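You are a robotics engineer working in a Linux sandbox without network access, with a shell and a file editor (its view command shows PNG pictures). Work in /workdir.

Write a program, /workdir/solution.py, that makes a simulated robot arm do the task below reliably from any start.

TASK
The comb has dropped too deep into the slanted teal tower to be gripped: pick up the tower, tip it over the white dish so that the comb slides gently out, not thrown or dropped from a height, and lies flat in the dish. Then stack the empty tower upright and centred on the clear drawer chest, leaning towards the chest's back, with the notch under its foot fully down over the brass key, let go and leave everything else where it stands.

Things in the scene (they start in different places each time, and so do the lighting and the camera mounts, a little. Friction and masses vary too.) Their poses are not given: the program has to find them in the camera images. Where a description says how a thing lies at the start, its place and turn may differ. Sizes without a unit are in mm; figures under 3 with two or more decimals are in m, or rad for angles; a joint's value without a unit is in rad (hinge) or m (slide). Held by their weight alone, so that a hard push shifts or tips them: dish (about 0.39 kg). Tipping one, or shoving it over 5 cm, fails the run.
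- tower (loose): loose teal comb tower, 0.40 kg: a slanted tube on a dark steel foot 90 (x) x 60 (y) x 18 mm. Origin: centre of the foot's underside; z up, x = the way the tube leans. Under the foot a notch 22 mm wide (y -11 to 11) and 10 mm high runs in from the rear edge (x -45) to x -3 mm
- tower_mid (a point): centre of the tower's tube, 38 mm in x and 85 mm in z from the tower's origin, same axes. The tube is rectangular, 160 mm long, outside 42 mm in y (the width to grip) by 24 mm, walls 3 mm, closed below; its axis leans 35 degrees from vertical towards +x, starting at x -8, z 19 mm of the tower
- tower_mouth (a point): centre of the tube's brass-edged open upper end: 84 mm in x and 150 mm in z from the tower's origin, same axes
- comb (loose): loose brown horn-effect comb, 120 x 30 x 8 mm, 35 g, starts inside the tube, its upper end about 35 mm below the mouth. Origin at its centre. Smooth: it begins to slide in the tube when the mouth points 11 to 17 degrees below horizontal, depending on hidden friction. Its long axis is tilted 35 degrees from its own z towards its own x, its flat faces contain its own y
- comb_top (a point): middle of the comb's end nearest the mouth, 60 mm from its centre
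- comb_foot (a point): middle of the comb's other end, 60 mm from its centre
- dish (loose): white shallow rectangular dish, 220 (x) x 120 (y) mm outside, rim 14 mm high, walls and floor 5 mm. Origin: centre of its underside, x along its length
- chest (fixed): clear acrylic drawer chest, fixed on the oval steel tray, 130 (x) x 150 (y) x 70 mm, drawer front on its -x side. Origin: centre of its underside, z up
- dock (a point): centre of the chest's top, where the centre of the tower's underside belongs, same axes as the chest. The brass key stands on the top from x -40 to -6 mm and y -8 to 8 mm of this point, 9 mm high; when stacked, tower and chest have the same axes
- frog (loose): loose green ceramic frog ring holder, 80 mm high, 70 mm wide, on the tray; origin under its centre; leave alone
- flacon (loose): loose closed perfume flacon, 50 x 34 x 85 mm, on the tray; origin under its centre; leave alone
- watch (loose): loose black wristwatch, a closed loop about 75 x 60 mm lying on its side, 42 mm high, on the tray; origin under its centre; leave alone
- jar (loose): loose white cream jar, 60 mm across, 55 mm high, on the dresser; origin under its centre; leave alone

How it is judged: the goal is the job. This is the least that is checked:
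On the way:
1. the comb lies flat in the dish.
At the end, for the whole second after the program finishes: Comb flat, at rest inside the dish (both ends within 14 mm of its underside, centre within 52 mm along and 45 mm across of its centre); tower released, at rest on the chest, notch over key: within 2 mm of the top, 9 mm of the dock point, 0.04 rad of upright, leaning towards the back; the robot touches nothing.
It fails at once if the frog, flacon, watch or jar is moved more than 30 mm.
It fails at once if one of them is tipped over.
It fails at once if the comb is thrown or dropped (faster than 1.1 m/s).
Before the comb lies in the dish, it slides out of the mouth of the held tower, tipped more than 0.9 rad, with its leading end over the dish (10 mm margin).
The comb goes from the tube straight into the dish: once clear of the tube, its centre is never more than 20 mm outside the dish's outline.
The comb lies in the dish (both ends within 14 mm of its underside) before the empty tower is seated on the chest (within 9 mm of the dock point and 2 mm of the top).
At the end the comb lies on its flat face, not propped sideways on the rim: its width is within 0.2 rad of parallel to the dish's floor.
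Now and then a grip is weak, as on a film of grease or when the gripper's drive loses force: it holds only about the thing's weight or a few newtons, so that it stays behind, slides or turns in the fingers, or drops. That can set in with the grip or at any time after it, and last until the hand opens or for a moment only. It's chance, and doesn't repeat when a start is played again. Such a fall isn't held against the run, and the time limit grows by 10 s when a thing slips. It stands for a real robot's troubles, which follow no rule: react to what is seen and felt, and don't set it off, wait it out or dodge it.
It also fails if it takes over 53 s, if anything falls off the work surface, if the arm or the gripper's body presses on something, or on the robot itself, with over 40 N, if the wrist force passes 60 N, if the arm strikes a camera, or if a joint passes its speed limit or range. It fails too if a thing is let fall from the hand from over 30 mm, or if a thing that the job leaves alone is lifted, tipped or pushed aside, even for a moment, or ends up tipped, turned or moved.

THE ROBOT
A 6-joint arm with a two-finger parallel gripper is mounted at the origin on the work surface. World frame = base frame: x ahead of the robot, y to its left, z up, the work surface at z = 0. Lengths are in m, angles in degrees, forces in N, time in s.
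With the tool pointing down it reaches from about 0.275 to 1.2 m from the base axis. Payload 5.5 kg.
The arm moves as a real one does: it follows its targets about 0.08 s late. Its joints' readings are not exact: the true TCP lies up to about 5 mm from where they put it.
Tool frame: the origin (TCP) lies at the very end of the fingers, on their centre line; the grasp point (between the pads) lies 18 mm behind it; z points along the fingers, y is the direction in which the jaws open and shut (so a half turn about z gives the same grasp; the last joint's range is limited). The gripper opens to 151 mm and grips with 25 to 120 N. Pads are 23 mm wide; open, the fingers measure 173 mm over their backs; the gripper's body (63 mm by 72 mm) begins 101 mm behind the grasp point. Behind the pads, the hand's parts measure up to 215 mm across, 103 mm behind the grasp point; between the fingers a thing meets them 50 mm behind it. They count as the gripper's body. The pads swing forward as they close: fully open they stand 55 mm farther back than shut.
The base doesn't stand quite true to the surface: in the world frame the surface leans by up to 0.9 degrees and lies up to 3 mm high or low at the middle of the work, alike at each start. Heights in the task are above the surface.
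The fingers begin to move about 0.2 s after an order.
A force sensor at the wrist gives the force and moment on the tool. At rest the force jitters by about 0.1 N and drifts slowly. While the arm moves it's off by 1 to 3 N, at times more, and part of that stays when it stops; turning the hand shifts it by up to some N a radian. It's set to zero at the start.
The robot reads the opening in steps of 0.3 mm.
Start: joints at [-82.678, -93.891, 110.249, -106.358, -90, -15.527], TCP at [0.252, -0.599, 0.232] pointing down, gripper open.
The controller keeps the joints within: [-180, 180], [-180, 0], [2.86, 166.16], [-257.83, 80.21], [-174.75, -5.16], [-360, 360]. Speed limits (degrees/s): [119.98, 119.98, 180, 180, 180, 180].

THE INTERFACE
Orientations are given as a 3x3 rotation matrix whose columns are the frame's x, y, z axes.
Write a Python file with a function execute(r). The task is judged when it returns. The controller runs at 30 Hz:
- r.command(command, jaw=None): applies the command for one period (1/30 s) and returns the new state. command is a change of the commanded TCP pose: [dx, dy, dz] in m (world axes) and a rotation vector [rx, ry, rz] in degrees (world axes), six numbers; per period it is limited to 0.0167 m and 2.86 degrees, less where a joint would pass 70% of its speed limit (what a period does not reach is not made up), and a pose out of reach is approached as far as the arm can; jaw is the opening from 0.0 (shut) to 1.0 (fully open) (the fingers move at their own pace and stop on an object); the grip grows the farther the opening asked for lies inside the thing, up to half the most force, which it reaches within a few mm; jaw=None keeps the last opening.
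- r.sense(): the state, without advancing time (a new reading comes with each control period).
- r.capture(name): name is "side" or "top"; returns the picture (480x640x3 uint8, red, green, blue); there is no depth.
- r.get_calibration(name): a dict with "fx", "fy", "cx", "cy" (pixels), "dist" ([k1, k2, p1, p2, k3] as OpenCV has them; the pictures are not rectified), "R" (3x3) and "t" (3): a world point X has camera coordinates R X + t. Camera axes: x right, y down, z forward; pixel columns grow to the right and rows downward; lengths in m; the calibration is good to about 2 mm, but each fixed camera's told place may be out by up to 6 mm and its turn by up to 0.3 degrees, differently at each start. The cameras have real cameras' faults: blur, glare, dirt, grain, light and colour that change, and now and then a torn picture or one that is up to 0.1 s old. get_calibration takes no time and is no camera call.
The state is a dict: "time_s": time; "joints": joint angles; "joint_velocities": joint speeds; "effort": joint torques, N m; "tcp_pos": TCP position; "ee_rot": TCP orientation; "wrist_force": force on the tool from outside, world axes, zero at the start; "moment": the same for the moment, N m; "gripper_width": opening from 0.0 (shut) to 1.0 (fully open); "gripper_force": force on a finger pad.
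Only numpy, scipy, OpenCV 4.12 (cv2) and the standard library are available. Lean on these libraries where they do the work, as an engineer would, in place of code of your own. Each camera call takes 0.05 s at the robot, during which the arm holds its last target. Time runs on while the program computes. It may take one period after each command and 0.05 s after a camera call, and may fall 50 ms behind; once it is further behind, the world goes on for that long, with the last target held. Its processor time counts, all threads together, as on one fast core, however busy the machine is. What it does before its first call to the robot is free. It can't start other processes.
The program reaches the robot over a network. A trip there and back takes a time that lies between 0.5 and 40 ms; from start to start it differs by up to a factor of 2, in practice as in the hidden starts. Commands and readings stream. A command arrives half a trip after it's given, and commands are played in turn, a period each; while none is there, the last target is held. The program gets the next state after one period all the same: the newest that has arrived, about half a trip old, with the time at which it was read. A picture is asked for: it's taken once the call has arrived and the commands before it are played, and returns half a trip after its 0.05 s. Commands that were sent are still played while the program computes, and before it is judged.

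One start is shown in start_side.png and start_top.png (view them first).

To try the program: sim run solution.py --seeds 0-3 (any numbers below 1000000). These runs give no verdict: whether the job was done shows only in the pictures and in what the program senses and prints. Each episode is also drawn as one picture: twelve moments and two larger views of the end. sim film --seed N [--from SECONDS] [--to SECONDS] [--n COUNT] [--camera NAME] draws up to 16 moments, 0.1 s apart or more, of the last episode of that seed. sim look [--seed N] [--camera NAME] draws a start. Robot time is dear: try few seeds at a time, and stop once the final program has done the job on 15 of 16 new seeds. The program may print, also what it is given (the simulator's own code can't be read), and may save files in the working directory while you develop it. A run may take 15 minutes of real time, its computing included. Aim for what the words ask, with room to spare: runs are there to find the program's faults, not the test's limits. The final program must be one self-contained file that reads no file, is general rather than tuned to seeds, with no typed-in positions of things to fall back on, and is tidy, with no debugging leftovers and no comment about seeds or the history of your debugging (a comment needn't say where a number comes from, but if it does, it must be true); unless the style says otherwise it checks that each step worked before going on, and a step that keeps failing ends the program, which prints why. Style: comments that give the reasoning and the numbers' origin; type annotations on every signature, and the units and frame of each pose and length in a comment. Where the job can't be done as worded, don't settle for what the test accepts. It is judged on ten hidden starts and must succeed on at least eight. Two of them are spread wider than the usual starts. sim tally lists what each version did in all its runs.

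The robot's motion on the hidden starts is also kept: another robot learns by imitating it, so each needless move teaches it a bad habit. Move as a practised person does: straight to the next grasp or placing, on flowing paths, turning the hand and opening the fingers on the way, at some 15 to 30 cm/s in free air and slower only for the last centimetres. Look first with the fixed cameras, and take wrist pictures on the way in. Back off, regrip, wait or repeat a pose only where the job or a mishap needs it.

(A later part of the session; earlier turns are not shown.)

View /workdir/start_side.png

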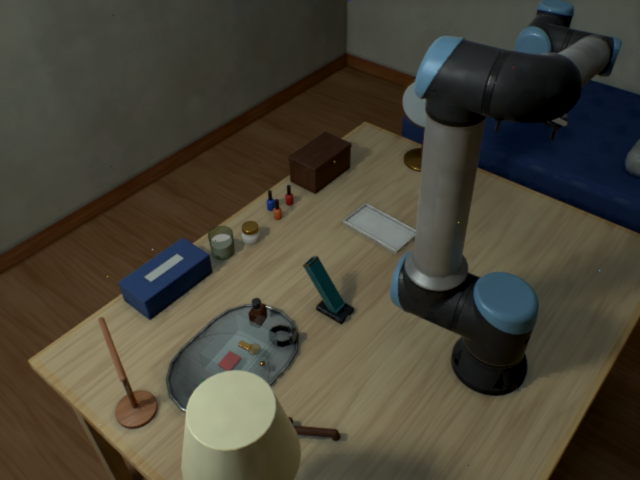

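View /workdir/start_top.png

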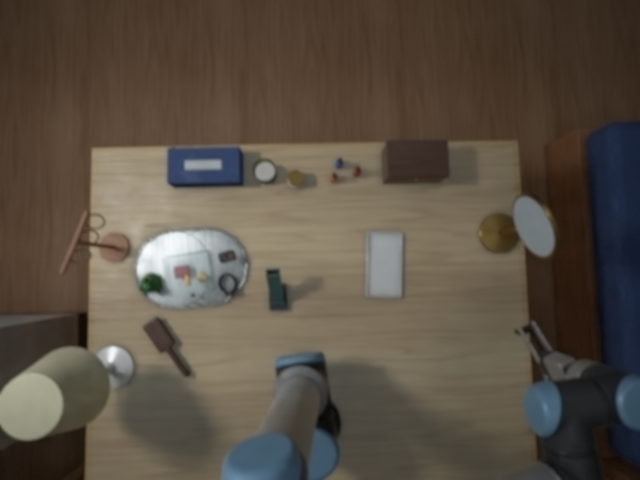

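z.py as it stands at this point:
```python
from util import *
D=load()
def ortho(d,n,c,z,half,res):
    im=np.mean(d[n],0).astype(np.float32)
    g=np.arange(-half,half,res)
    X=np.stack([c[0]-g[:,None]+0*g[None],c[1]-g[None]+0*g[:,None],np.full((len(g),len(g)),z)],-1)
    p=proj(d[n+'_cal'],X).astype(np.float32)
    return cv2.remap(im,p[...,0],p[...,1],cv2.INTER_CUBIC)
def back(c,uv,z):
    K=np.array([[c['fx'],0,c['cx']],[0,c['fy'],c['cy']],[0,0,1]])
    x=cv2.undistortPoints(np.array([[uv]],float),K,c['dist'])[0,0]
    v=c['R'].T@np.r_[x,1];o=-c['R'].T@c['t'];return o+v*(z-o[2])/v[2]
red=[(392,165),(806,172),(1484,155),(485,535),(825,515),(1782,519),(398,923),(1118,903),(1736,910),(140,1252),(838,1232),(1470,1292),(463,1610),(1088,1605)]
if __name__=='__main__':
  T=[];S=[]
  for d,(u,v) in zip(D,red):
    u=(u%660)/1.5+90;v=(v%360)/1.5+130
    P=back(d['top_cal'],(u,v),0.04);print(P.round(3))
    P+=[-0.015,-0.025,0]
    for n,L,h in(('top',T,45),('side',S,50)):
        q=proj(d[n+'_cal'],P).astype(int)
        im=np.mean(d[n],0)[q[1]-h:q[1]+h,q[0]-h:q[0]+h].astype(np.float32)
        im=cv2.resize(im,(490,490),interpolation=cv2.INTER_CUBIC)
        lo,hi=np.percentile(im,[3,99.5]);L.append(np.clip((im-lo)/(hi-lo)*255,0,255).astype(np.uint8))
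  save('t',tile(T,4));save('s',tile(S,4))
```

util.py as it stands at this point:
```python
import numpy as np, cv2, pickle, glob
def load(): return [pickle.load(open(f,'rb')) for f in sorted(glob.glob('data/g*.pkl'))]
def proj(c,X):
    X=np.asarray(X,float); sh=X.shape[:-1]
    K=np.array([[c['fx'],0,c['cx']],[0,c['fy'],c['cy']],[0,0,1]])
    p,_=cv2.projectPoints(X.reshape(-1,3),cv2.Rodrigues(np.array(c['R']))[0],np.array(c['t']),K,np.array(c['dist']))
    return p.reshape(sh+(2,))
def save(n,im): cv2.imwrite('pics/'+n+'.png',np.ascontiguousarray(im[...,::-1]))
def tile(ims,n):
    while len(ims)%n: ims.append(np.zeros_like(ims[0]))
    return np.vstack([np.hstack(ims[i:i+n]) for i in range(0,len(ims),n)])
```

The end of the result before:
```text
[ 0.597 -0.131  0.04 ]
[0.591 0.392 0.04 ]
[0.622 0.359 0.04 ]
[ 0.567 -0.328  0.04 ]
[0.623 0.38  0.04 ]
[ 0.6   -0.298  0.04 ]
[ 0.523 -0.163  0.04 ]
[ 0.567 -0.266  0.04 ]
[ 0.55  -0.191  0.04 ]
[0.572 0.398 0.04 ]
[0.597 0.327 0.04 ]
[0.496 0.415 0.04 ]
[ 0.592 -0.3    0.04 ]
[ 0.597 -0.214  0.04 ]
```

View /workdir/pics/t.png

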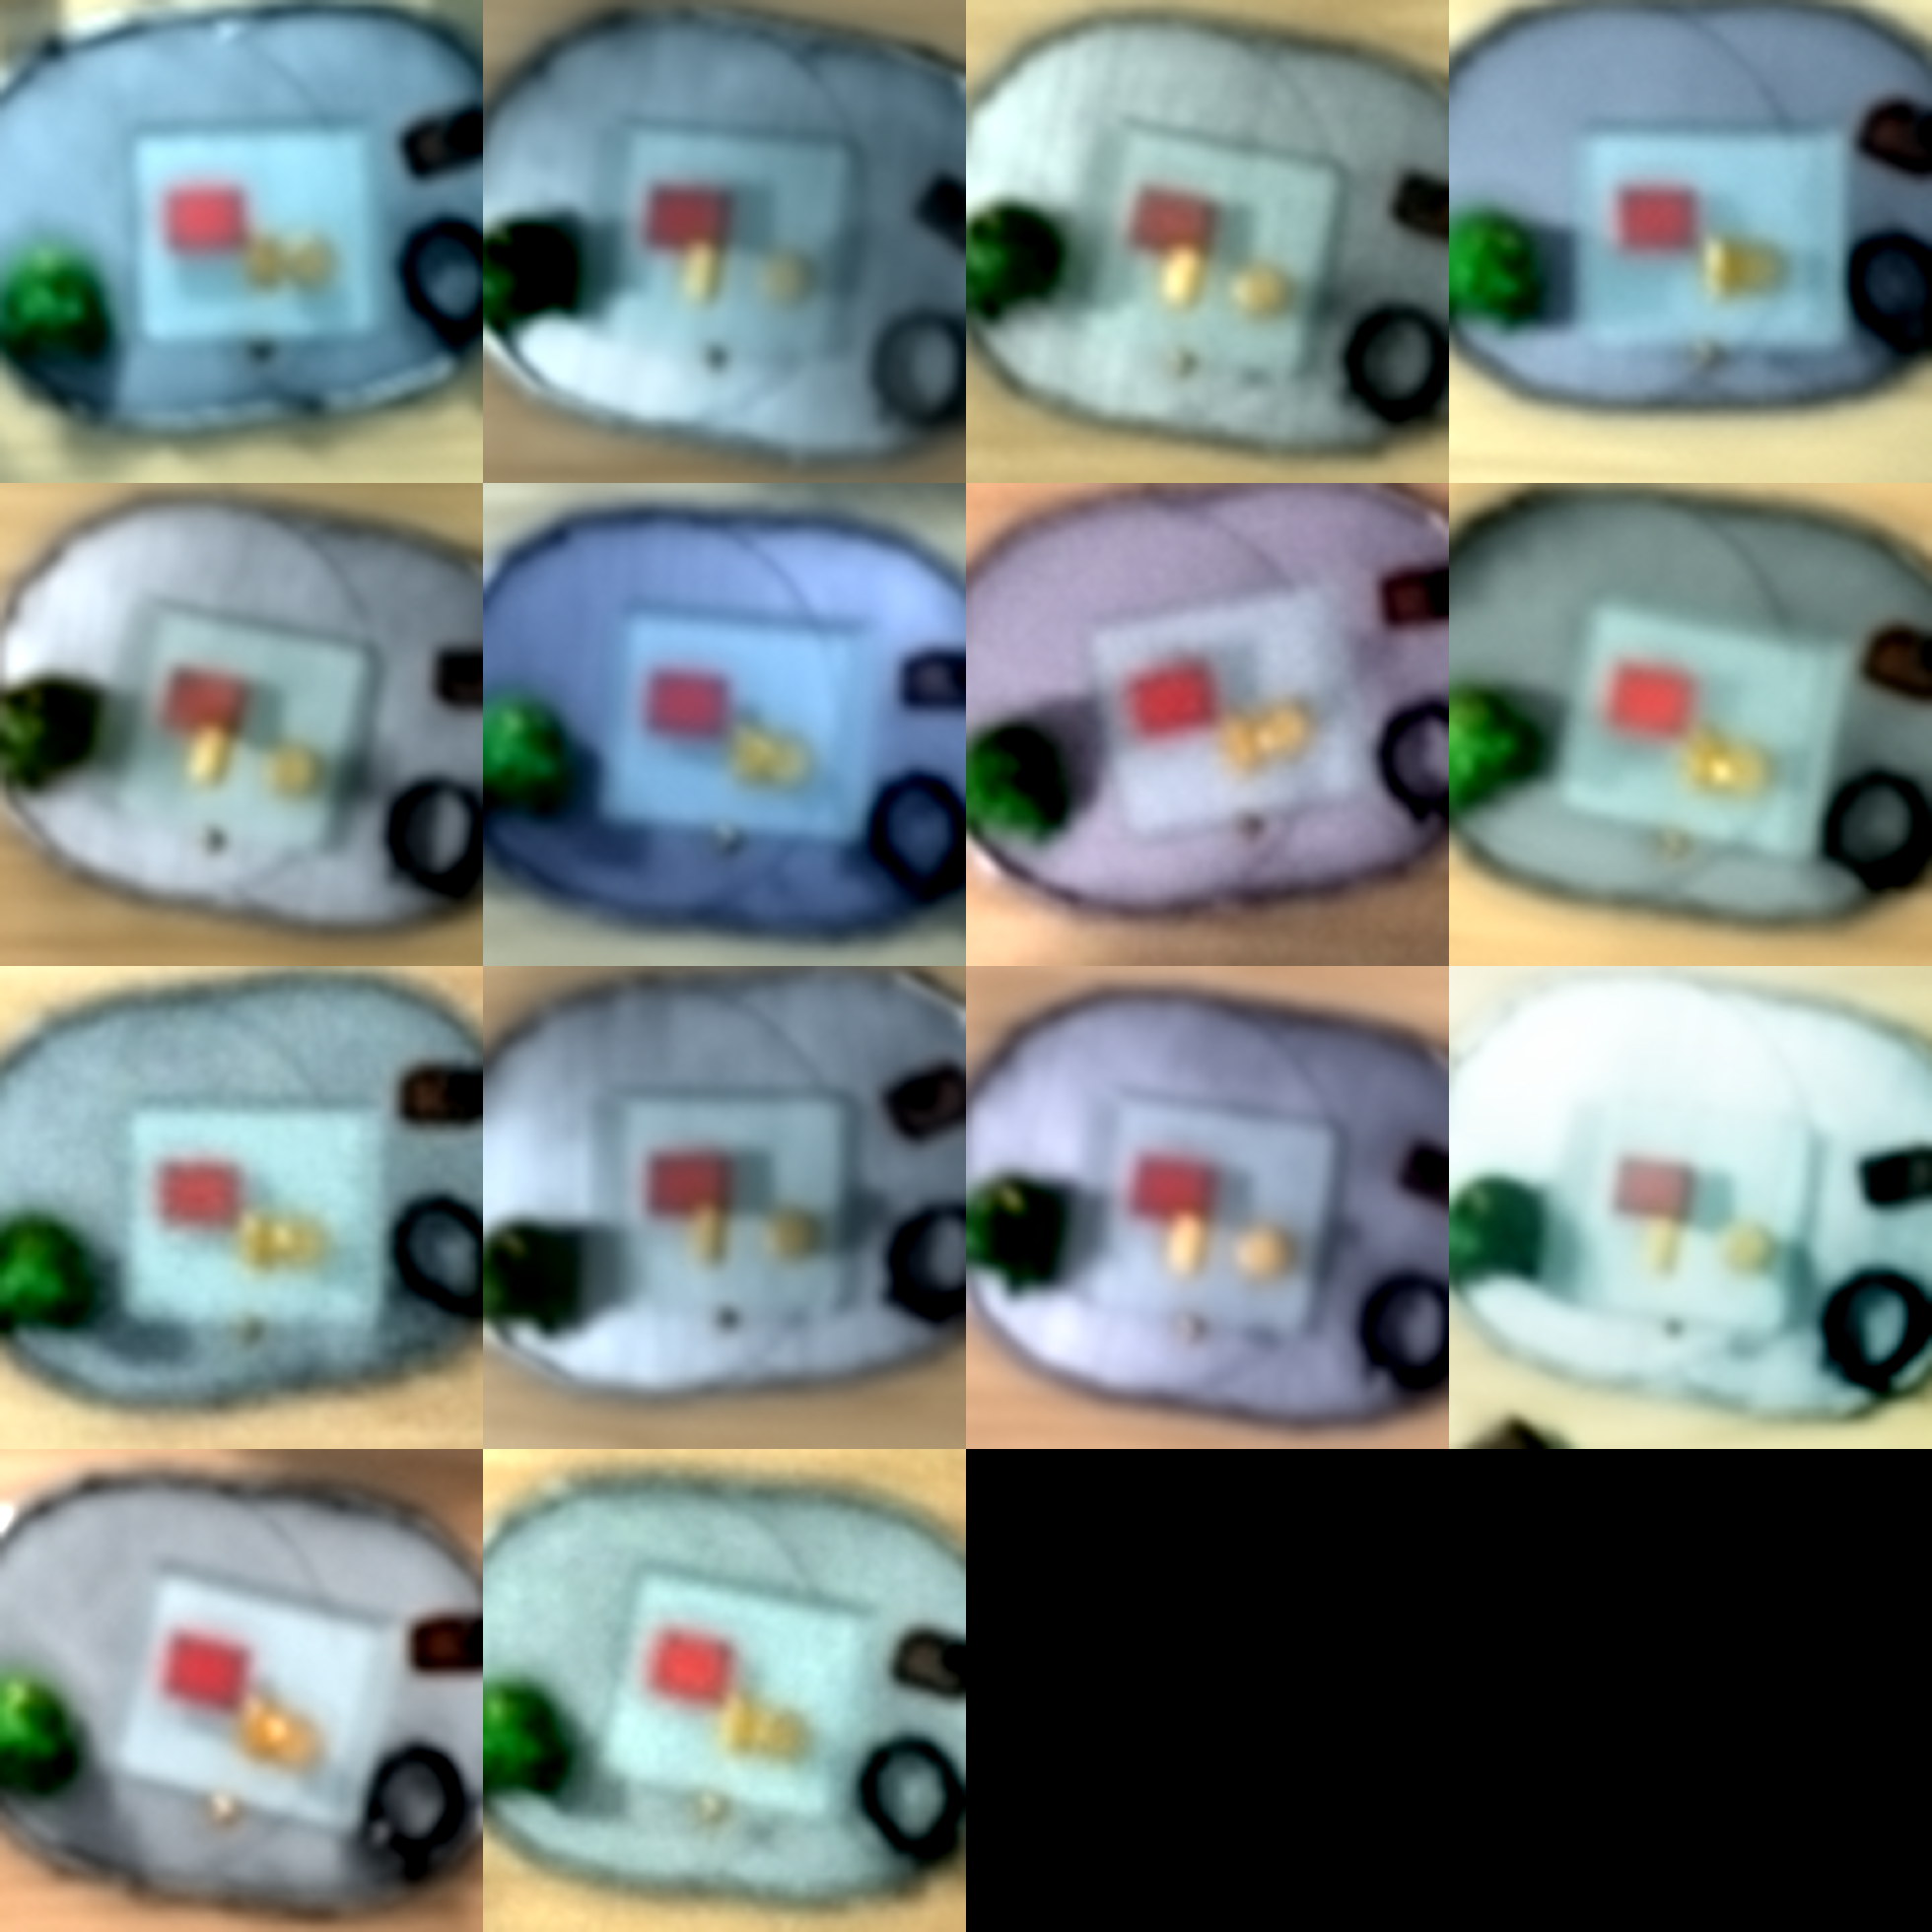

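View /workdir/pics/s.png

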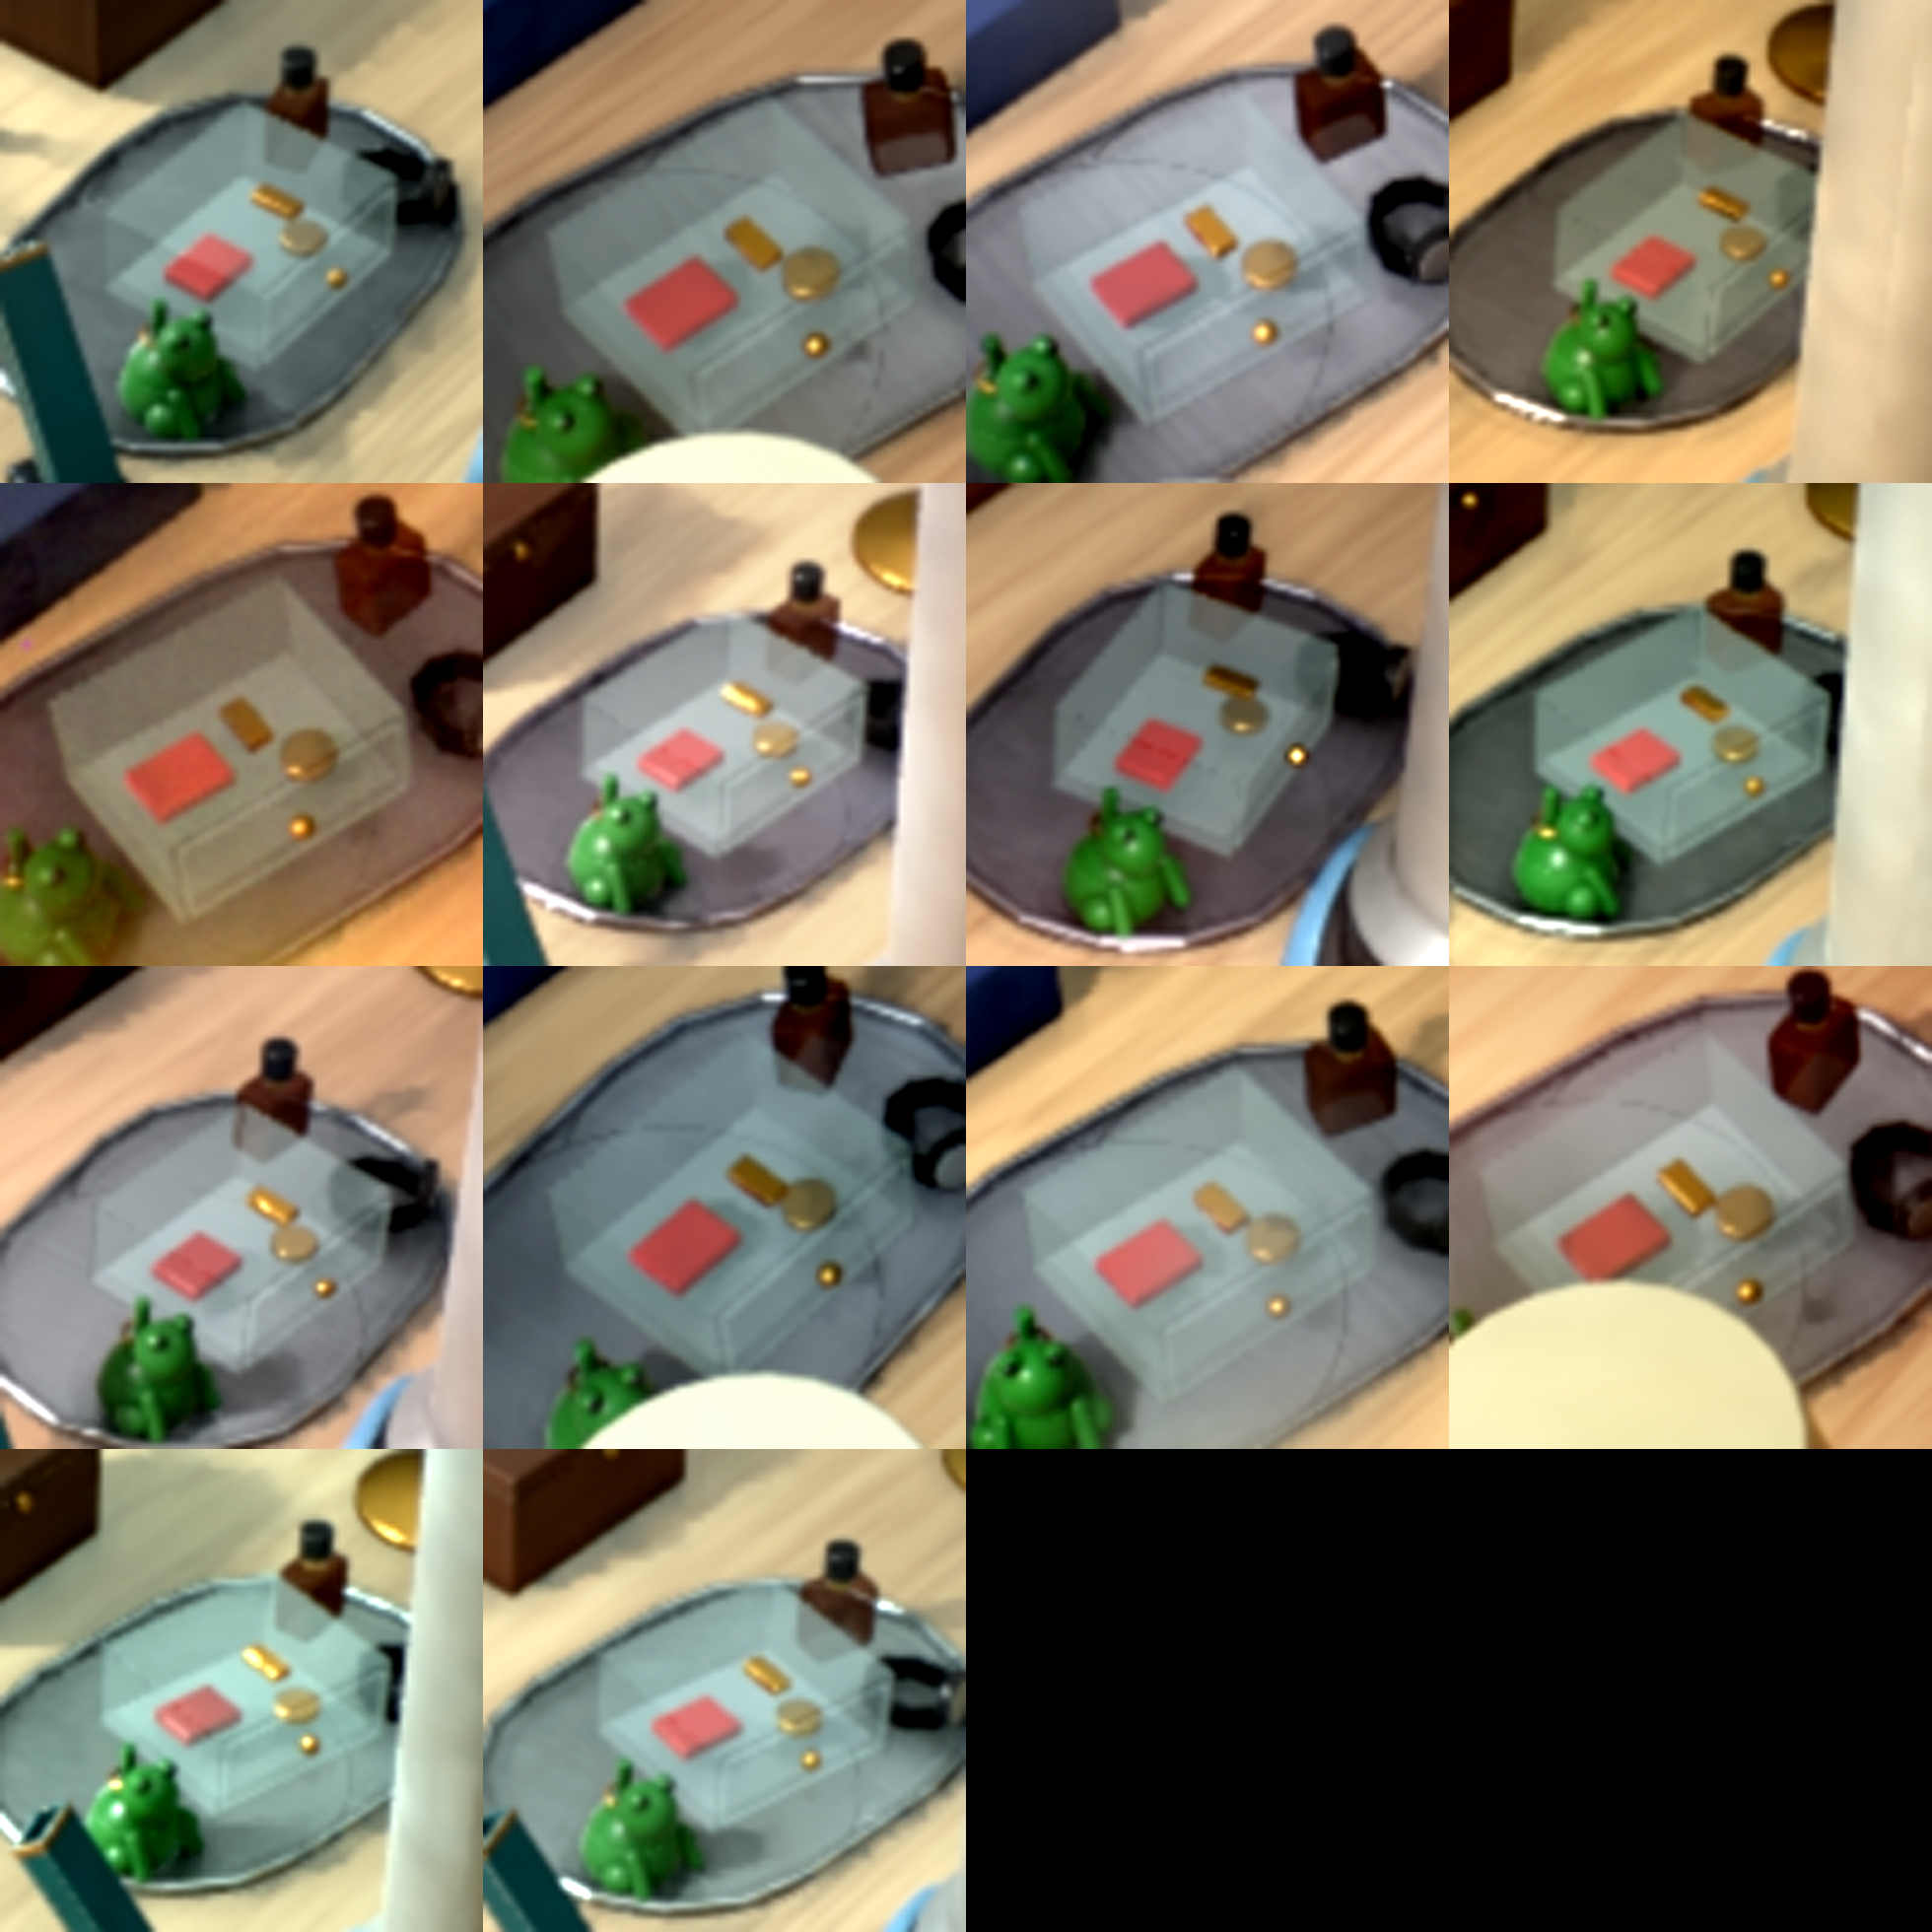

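```bash
cd /workdir; cat > kin.py <<'E'
import numpy as np
from scipy.spatial.transform import Rotation as Ro
from scipy.optimize import least_squares
d=[.1807,0,0,.17415,.11985,.11655];a=[0,-.6127,-.57155,0,0,0];al=[np.pi/2,0,0,np.pi/2,-np.pi/2,0]
def fk(q,all=False):
    T=np.diag([-1.,-1,1,1]);L=[]
    for i in range(6):
        c,s=np.cos(np.radians(q[i])),np.sin(np.radians(q[i]));ca,sa=np.cos(al[i]),np.sin(al[i])
        T=T@np.array([[c,-s*ca,s*sa,a[i]*c],[s,c*ca,-c*sa,a[i]*s],[0,sa,ca,d[i]],[0,0,0,1]]);L.append(T)
    return L if all else T
if __name__=='__main__':
    print(fk([-82.678,-93.891,110.249,-106.358,-90,-15.527]).round(4))
E
python3 kin.py
python3 -c "
from z import *
ims=[]
for i in (3,4):
  im=ortho(D[i],'top',(0.55,0),0,0.7,0.0015).clip(0,255).astype(np.uint8)[150:750].copy()
  for x in np.arange(.2,1,.1):
    for y in np.arange(-.6,.61,.1):
      u,v=int((0.7-y)/.0015),int((0.55+0.7-x)/.0015)-150
      cv2.circle(im,(u,v),2,(255,0,0),-1);cv2.putText(im,f'{x:.1f},{y:.1f}',(u,v),0,.35,(0,0,0))
  ims.append(im)
save('t',tile(ims,2))
"
```

View /workdir/pics/t.png

```text
[[-0.9215 -0.3883  0.      0.2526]
 [-0.3883  0.9215 -0.     -0.5994]
 [-0.     -0.     -1.      0.5145]
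 [ 0.      0.      0.      1.    ]]
```

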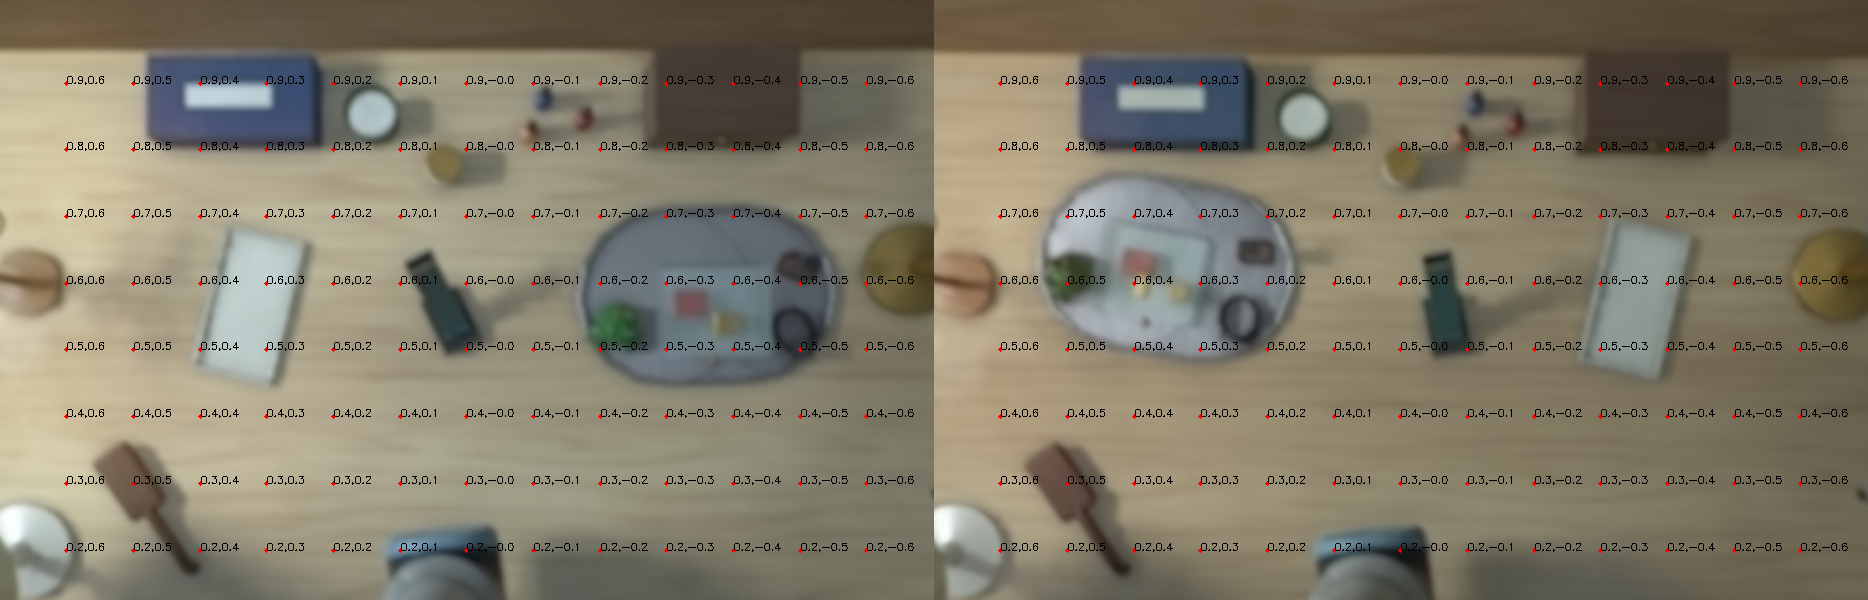

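```bash
cd /workdir; cat > touch.py <<'E'
import numpy as np, pickle, time
from scipy.spatial.transform import Rotation as Ro
def execute(r):
    s=r.sense();P=s['tcp_pos'].copy();R=Ro.from_matrix(s['ee_rot']);log=[];pics=[]
    def step(p,q,jaw=None):
        nonlocal P,R
        s=r.command(np.r_[p-P,np.degrees((q*R.inv()).as_rotvec())],jaw);P=p;R=q;log.append((P,s));return s
    D=Ro.from_matrix(np.diag([1.,-1,-1]))
    def go(p,T,jaw=None):
        p0,q0=P.copy(),R;n=int(T*30);w=(D*q0.inv()).as_rotvec()
        for i in range(1,n+1):
            u=i/n;u=u*u*(3-2*u);s=step(p0+u*(np.array(p)-p0),Ro.from_rotvec(u*w)*q0,jaw)
        return s
    def touch(x,y):
        go([x,y,.014],1.2 if P[2]>.1 else .5)
        for i in range(6): s=step(P,R)
        f0=s['wrist_force'];F=[]
        while P[2]>-.015:
            s=step(P-[0,0,.0003],R);f=s['wrist_force']-f0
            if f[2]>3:break
        z=s['tcp_pos'][2]
        for i in range(8): F.append(round(f[2],1));s=step(P,R);f=s['wrist_force']-f0
        print((x,y),'z',round(z,4),s['tcp_pos'].round(4),P.round(4),F,f.round(1))
        pics.append((s,r.capture('side'),r.capture('top')))
    go([.38,-.42,.05],1.8,0);touch(.38,-.42);go([.38,-.42,.04],.4)
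    go([.38,0,.04],1.6);touch(.38,0);go([.38,0,.04],.4)
    go([.38,.3,.04],1.3);touch(.38,.3);go([.38,.3,.22],.9)
    go([.71,.135,.22],1.5);touch(.71,.135);go([.71,.135,.2],.9)
    go([.71,-.13,.2],1.2);touch(.71,-.13)
    go([.71,-.13,.2],1,0.5)
    pickle.dump((log,pics,r.get_calibration('side'),r.get_calibration('top')),open(f'data/touch{time.time():.0f}.pkl','wb'))
E
sim run touch.py --seeds 3;sim run touch.py --seeds 4; ls pics
```

```text
seed 3: ran (30.39 s)
  peaks (forces smoothed over 0.04 s; joint_speed as a share of its limit): {'wrist_N': 58.27, 'joint_speed': 0.45}
  printed:
    (0.38, -0.42) z -0.0055 [ 0.38   -0.4203 -0.0056] [ 0.38   -0.42   -0.0064] [np.float64(14.6), np.float64(28.7), np.float64(36.7), np.float64(37.6), np.float64(36.7), np.float64(36.0), np.float64(35.5), np.float64(35.3)] [-9.2 15.5 35.1]
    (0.38, 0) z -0.0046 [ 3.802e-01 -2.000e-04 -4.700e-03] [ 0.38    0.     -0.0055] [np.float64(15.4), np.float64(35.8), np.float64(47.8), np.float64(50.4), np.float64(50.8), np.float64(51.4), np.float64(51.1), np.float64(51.3)] [-26.4   9.9  51. ]
    (0.38, 0.3) z -0.0037 [ 0.3802  0.3001 -0.0038] [ 0.38    0.3    -0.0046] [np.float64(19.5), np.float64(37.6), np.float64(47.1), np.float64(48.7), np.float64(47.8), np.float64(47.0), np.float64(46.4), np.float64(46.1)] [-22.8  -8.3  45.9]
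    (0.71, 0.135) z -0.0052 [ 0.7101  0.135  -0.0053] [ 0.71    0.135  -0.0061] [np.float64(11.0), np.float64(19.5), np.float64(24.1), np.float64(24.2), np.float64(23.4), np.float64(22.9), np.float64(22.5), np.float64(22.3)] [-12.3  -0.4  22.3]
    (0.71, -0.13) z -0.0058 [ 0.7101 -0.1301 -0.006 ] [ 0.71   -0.13   -0.0067] [np.float64(3.4), np.float64(16.9), np.float64(21.4), np.float64(21.4), np.float64(20.5), np.float64(20.2), np.float64(19.7), np.float64(19.6)] [-10.7   3.1  19.3]
seed 3 drawn, picture: /workdir/pics/film_15_3.png
1 run
seed 4: ran (30.58 s)
  peaks (forces smoothed over 0.04 s; joint_speed as a share of its limit): {'wrist_N': 58.21, 'joint_speed': 0.45}
  printed:
    (0.38, -0.42) z -0.0054 [ 0.38   -0.4203 -0.0056] [ 0.38   -0.42   -0.0064] [np.float64(6.4), np.float64(22.6), np.float64(33.7), np.float64(37.3), np.float64(36.9), np.float64(36.1), np.float64(35.6), np.float64(35.2)] [-8.9 15.3 34.9]
    (0.38, 0) z -0.0045 [ 3.802e-01 -2.000e-04 -4.700e-03] [ 0.38    0.     -0.0055] [np.float64(3.1), np.float64(27.4), np.float64(43.7), np.float64(50.2), np.float64(50.9), np.float64(51.3), np.float64(51.7), np.float64(51.5)] [-26.5   9.4  51.4]
    (0.38, 0.3) z -0.0036 [ 0.3802  0.3001 -0.0038] [ 0.38    0.3    -0.0046] [np.float64(7.4), np.float64(29.7), np.float64(43.8), np.float64(48.6), np.float64(48.4), np.float64(47.4), np.float64(46.7), np.float64(46.4)] [-22.5  -8.6  46.1]
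    (0.71, 0.135) z -0.0053 [ 0.7101  0.135  -0.0054] [ 0.71    0.135  -0.0064] [np.float64(15.3), np.float64(23.3), np.float64(30.2), np.float64(31.8), np.float64(30.9), np.float64(30.5), np.float64(30.1), np.float64(29.9)] [-16.6  -0.5  29.7]
    (0.71, -0.13) z -0.0059 [ 0.7101 -0.1301 -0.0061] [ 0.71  -0.13  -0.007] [np.float64(11.7), np.float64(20.6), np.float64(27.6), np.float64(29.4), np.float64(28.6), np.float64(28.0), np.float64(27.4), np.float64(27.2)] [-14.4   4.4  27.2]
seed 4 drawn, picture: /workdir/pics/film_16_4.png
1 run
film_15_3.png
film_16_4.png
look_1.png
look_2.png
look_3.png
s.png
t.png
```

View /workdir/pics/film_16_4.png

```bash
cd /workdir; python3 -c "
from util import *
np.set_printoptions(precision=3,suppress=True,linewidth=200)
log,pics,cs,ct=pickle.load(open(sorted(glob.glob('data/touch*'))[-1],'rb'))
for P,s in log[:130:4]+log[-30::2]: print(round(s['time_s'],3),P,s['tcp_pos'],s['wrist_force'],s['moment'],round(s['gripper_width'],3),round(s['gripper_force'],1))
ims=[]
for s,a,b in pics:
  for im,c in((a,cs),(b,ct)):
    q=proj(c,s['tcp_pos']);u,v=q.astype(int);im=cv2.copyMakeBorder(im,100,100,100,100,0)
    k=cv2.resize(im[v+100-90:v+100+30,u+100-60:u+100+60],None,fx=4,fy=4,interpolation=cv2.INTER_CUBIC)
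    cv2.circle(k,(int((q[0]-u+60.5)*4),int((q[1]-v+90.5)*4)),2,(255,0,0),-1);ims.append(k)
save('t',tile(ims,4))
"
```

View /workdir/pics/t.png

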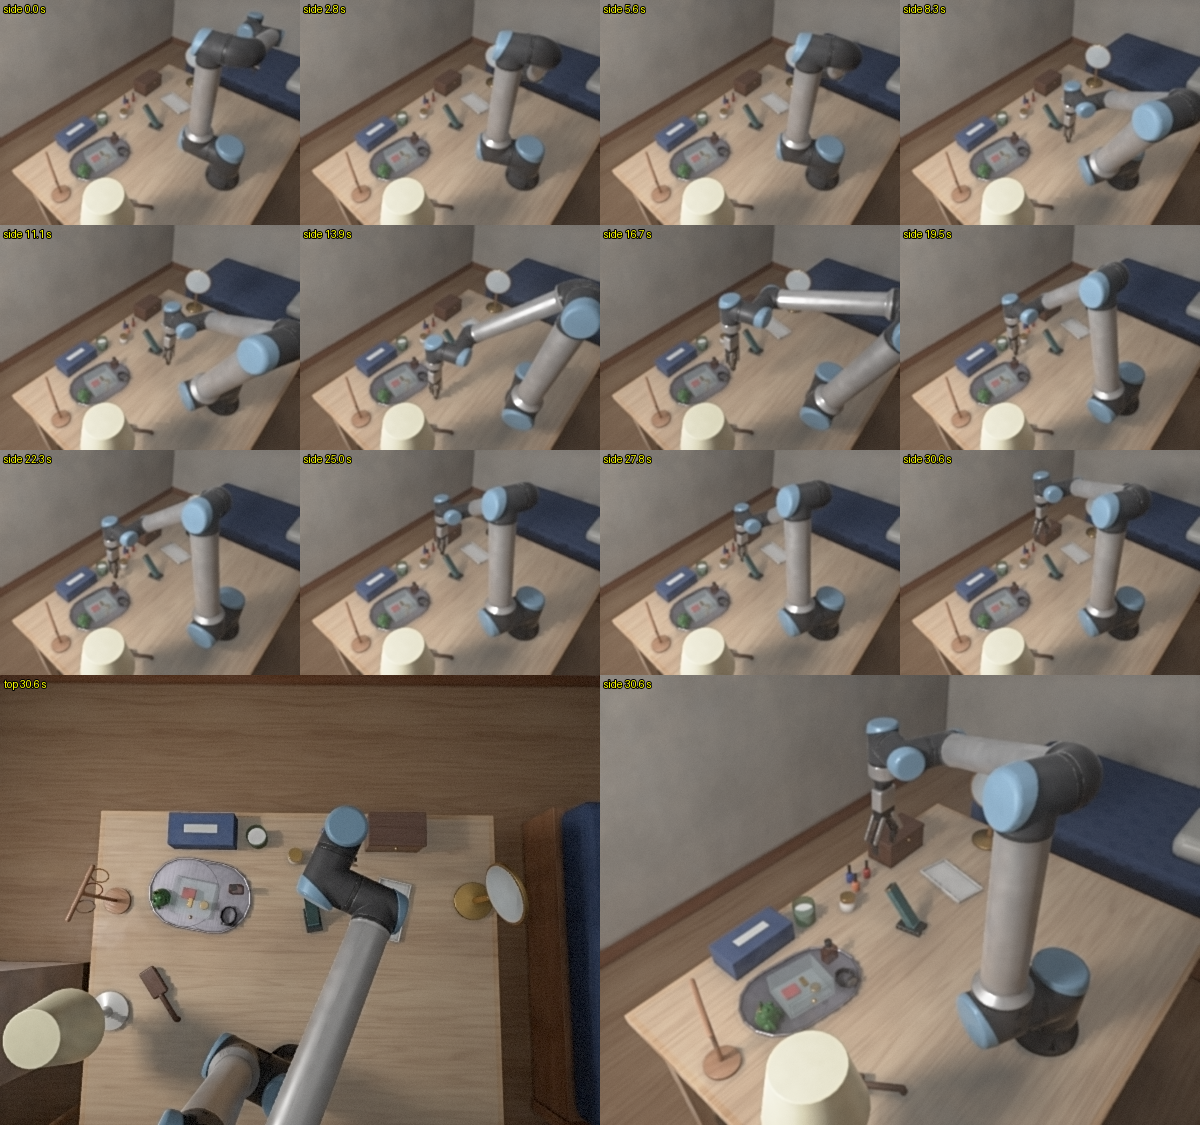

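```text
0.017 [ 0.253 -0.599  0.232] [ 0.252 -0.599  0.232] [-0.055 -0.058  0.1  ] [ 0.002 -0.002  0.001] 1.0 0.0
0.15 [ 0.255 -0.595  0.228] [ 0.253 -0.598  0.231] [ 0.017 -0.774  0.946] [-0.085  0.059 -0.012] 1.0 0.0
0.283 [ 0.262 -0.586  0.219] [ 0.256 -0.593  0.226] [-0.143 -1.066  1.095] [-0.074  0.063 -0.005] 0.965 0.0
0.417 [ 0.271 -0.573  0.205] [ 0.263 -0.584  0.217] [-0.388 -0.022  0.826] [-0.067  0.047 -0.001] 0.85 0.0
0.55 [ 0.282 -0.557  0.189] [ 0.273 -0.57   0.203] [-0.795 -0.245 -0.39 ] [-0.049  0.045 -0.001] 0.696 0.0
0.683 [ 0.295 -0.539  0.171] [ 0.285 -0.554  0.186] [-0.044 -0.159  0.697] [-0.04   0.016 -0.009] 0.526 0.0
0.817 [ 0.309 -0.519  0.151] [ 0.298 -0.536  0.168] [ 0.688 -0.248  0.773] [-0.028  0.002  0.003] 0.383 0.0
0.95 [ 0.323 -0.5    0.131] [ 0.312 -0.516  0.148] [ 0.674 -0.212 -1.004] [-0.014 -0.005  0.003] 0.242 0.0
1.083 [ 0.337 -0.48   0.111] [ 0.326 -0.496  0.128] [0.807 0.663 1.052] [ 0.002 -0.02   0.004] 0.101 0.0
1.217 [ 0.35  -0.462  0.093] [ 0.339 -0.477  0.108] [ 0.807 -0.425 -0.154] [ 0.028 -0.032  0.002] 0.0 0.0
1.35 [ 0.361 -0.446  0.077] [ 0.352 -0.459  0.09 ] [ 1.143  0.086 -0.481] [ 0.029 -0.033  0.006] 0.0 0.0
1.483 [ 0.371 -0.433  0.063] [ 0.363 -0.444  0.074] [ 1.202  0.036 -1.879] [ 0.06  -0.056  0.01 ] -0.0 0.0
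1.617 [ 0.377 -0.424  0.054] [ 0.372 -0.432  0.062] [ 0.402 -0.692 -0.602] [ 0.063 -0.072  0.011] -0.0 0.0
1.75 [ 0.38 -0.42  0.05] [ 0.377 -0.423  0.053] [ 1.585 -0.229 -0.65 ] [ 0.07  -0.085  0.011] -0.0 0.0
1.883 [ 0.38  -0.42   0.046] [ 0.38 -0.42  0.05] [0.931 0.28  0.154] [ 0.076 -0.041  0.009] -0.0 0.0
2.017 [ 0.38  -0.42   0.034] [ 0.38  -0.42   0.044] [ 0.5   -0.24   1.054] [-0.019 -0.03   0.004] -0.0 0.0
2.15 [ 0.38 -0.42  0.02] [ 0.38  -0.42   0.031] [0.338 0.639 0.14 ] [-0.    -0.015 -0.001] 0.0 0.0
2.283 [ 0.38  -0.42   0.014] [ 0.38  -0.42   0.019] [ 0.422  0.003 -0.823] [-0.001 -0.012  0.004] 0.0 0.0
2.417 [ 0.38  -0.42   0.014] [ 0.38  -0.42   0.014] [ 0.535 -0.036 -0.357] [ 0.003 -0.01   0.003] -0.0 0.0
2.55 [ 0.38  -0.42   0.013] [ 0.38  -0.42   0.014] [ 0.657 -0.028  0.226] [-0.007 -0.018  0.007] 0.0 0.0
2.683 [ 0.38  -0.42   0.012] [ 0.38  -0.42   0.013] [0.473 0.034 0.382] [-0.009 -0.01   0.005] -0.0 0.0
2.817 [ 0.38  -0.42   0.011] [ 0.38  -0.42   0.012] [0.694 0.103 0.264] [-0.002 -0.015  0.002] 0.0 0.0
2.95 [ 0.38 -0.42  0.01] [ 0.38  -0.42   0.011] [0.7   0.223 0.143] [-0.001 -0.013  0.011] 0.0 0.0
3.083 [ 0.38  -0.42   0.009] [ 0.38 -0.42  0.01] [ 0.672 -0.068  0.001] [-0.016 -0.013  0.005] 0.0 0.0
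3.217 [ 0.38  -0.42   0.007] [ 0.38  -0.42   0.008] [0.767 0.153 0.28 ] [-0.006 -0.018  0.006] 0.0 0.0
3.35 [ 0.38  -0.42   0.006] [ 0.38  -0.42   0.007] [0.938 0.296 0.395] [-0.006 -0.018  0.003] 0.0 0.0
3.483 [ 0.38  -0.42   0.005] [ 0.38  -0.42   0.006] [1.046 0.054 0.147] [-0.001 -0.015  0.006] 0.0 0.0
3.617 [ 0.38  -0.42   0.004] [ 0.38  -0.42   0.005] [1.015 0.053 0.063] [-0.002 -0.028  0.013] 0.0 0.0
3.75 [ 0.38  -0.42   0.003] [ 0.38  -0.42   0.004] [0.991 0.03  0.272] [-0.    -0.027 -0.   ] -0.0 0.0
3.883 [ 0.38  -0.42   0.001] [ 0.38  -0.42   0.002] [ 0.51   0.098 -0.071] [ 0.003 -0.024  0.007] 0.0 0.0
4.017 [ 0.38 -0.42  0.  ] [ 0.38  -0.42   0.001] [ 0.845 -0.007  0.005] [-0.004 -0.026  0.002] 0.0 0.0
4.15 [ 0.38  -0.42  -0.001] [ 0.38 -0.42  0.  ] [ 0.613 -0.234  0.079] [-0.005 -0.017  0.002] 0.0 0.0
4.283 [ 0.38  -0.42  -0.002] [ 0.38  -0.42  -0.001] [ 0.973 -0.274 -0.206] [-0.016 -0.021  0.014] 0.0 0.0
28.275 [ 0.71  -0.13  -0.006] [ 0.71  -0.13  -0.006] [-13.595   4.076  27.061] [1.739 5.75  0.02 ] 0.0 13.4
28.342 [ 0.71  -0.13  -0.001] [ 0.71  -0.13  -0.006] [-6.731  2.142 13.192] [0.992 3.011 0.012] 0.0 6.6
28.408 [ 0.71  -0.13   0.008] [ 0.71  -0.13  -0.004] [ 0.802 -0.142 -1.346] [-0.023 -0.008  0.01 ] 0.0 0.0
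28.475 [ 0.71  -0.13   0.022] [ 0.709 -0.13   0.002] [ 0.639 -0.023 -2.124] [-0.026 -0.019  0.009] 0.0 0.0
28.542 [ 0.71  -0.13   0.038] [ 0.709 -0.13   0.013] [ 0.575  0.27  -1.873] [-0.03  -0.019  0.005] 0.052 0.0
28.608 [ 0.71  -0.13   0.056] [ 0.71  -0.13   0.027] [ 0.364  0.356 -0.819] [-0.03  -0.01   0.003] 0.122 0.0
28.675 [ 0.71  -0.13   0.076] [ 0.71  -0.13   0.044] [ 0.56  -0.938 -0.391] [-0.028 -0.025  0.008] 0.192 0.0
28.742 [ 0.71  -0.13   0.097] [ 0.71  -0.13   0.063] [ 1.088 -1.007  0.047] [-0.023 -0.006  0.008] 0.263 0.0
28.808 [ 0.71  -0.13   0.117] [ 0.71  -0.13   0.083] [ 0.852  0.207 -0.621] [-0.03  -0.003  0.002] 0.333 0.0
28.875 [ 0.71  -0.13   0.137] [ 0.71  -0.13   0.103] [0.898 0.236 0.475] [-0.037  0.004  0.005] 0.404 0.0
28.942 [ 0.71  -0.13   0.155] [ 0.71  -0.13   0.124] [0.488 0.153 1.202] [-0.025  0.006  0.   ] 0.476 0.0
29.008 [ 0.71  -0.13   0.171] [ 0.71  -0.13   0.143] [0.625 0.229 0.224] [-0.021 -0.023  0.005] 0.5 0.0
29.075 [ 0.71  -0.13   0.185] [ 0.71  -0.13   0.161] [ 0.569 -0.079  1.4  ] [-0.025 -0.011  0.006] 0.5 0.0
29.142 [ 0.71  -0.13   0.194] [ 0.71  -0.13   0.176] [0.645 0.268 1.185] [-0.025 -0.007  0.009] 0.5 0.0
29.208 [ 0.71  -0.13   0.199] [ 0.71  -0.13   0.188] [0.305 0.049 1.712] [-0.022 -0.014  0.012] 0.5 0.0
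```

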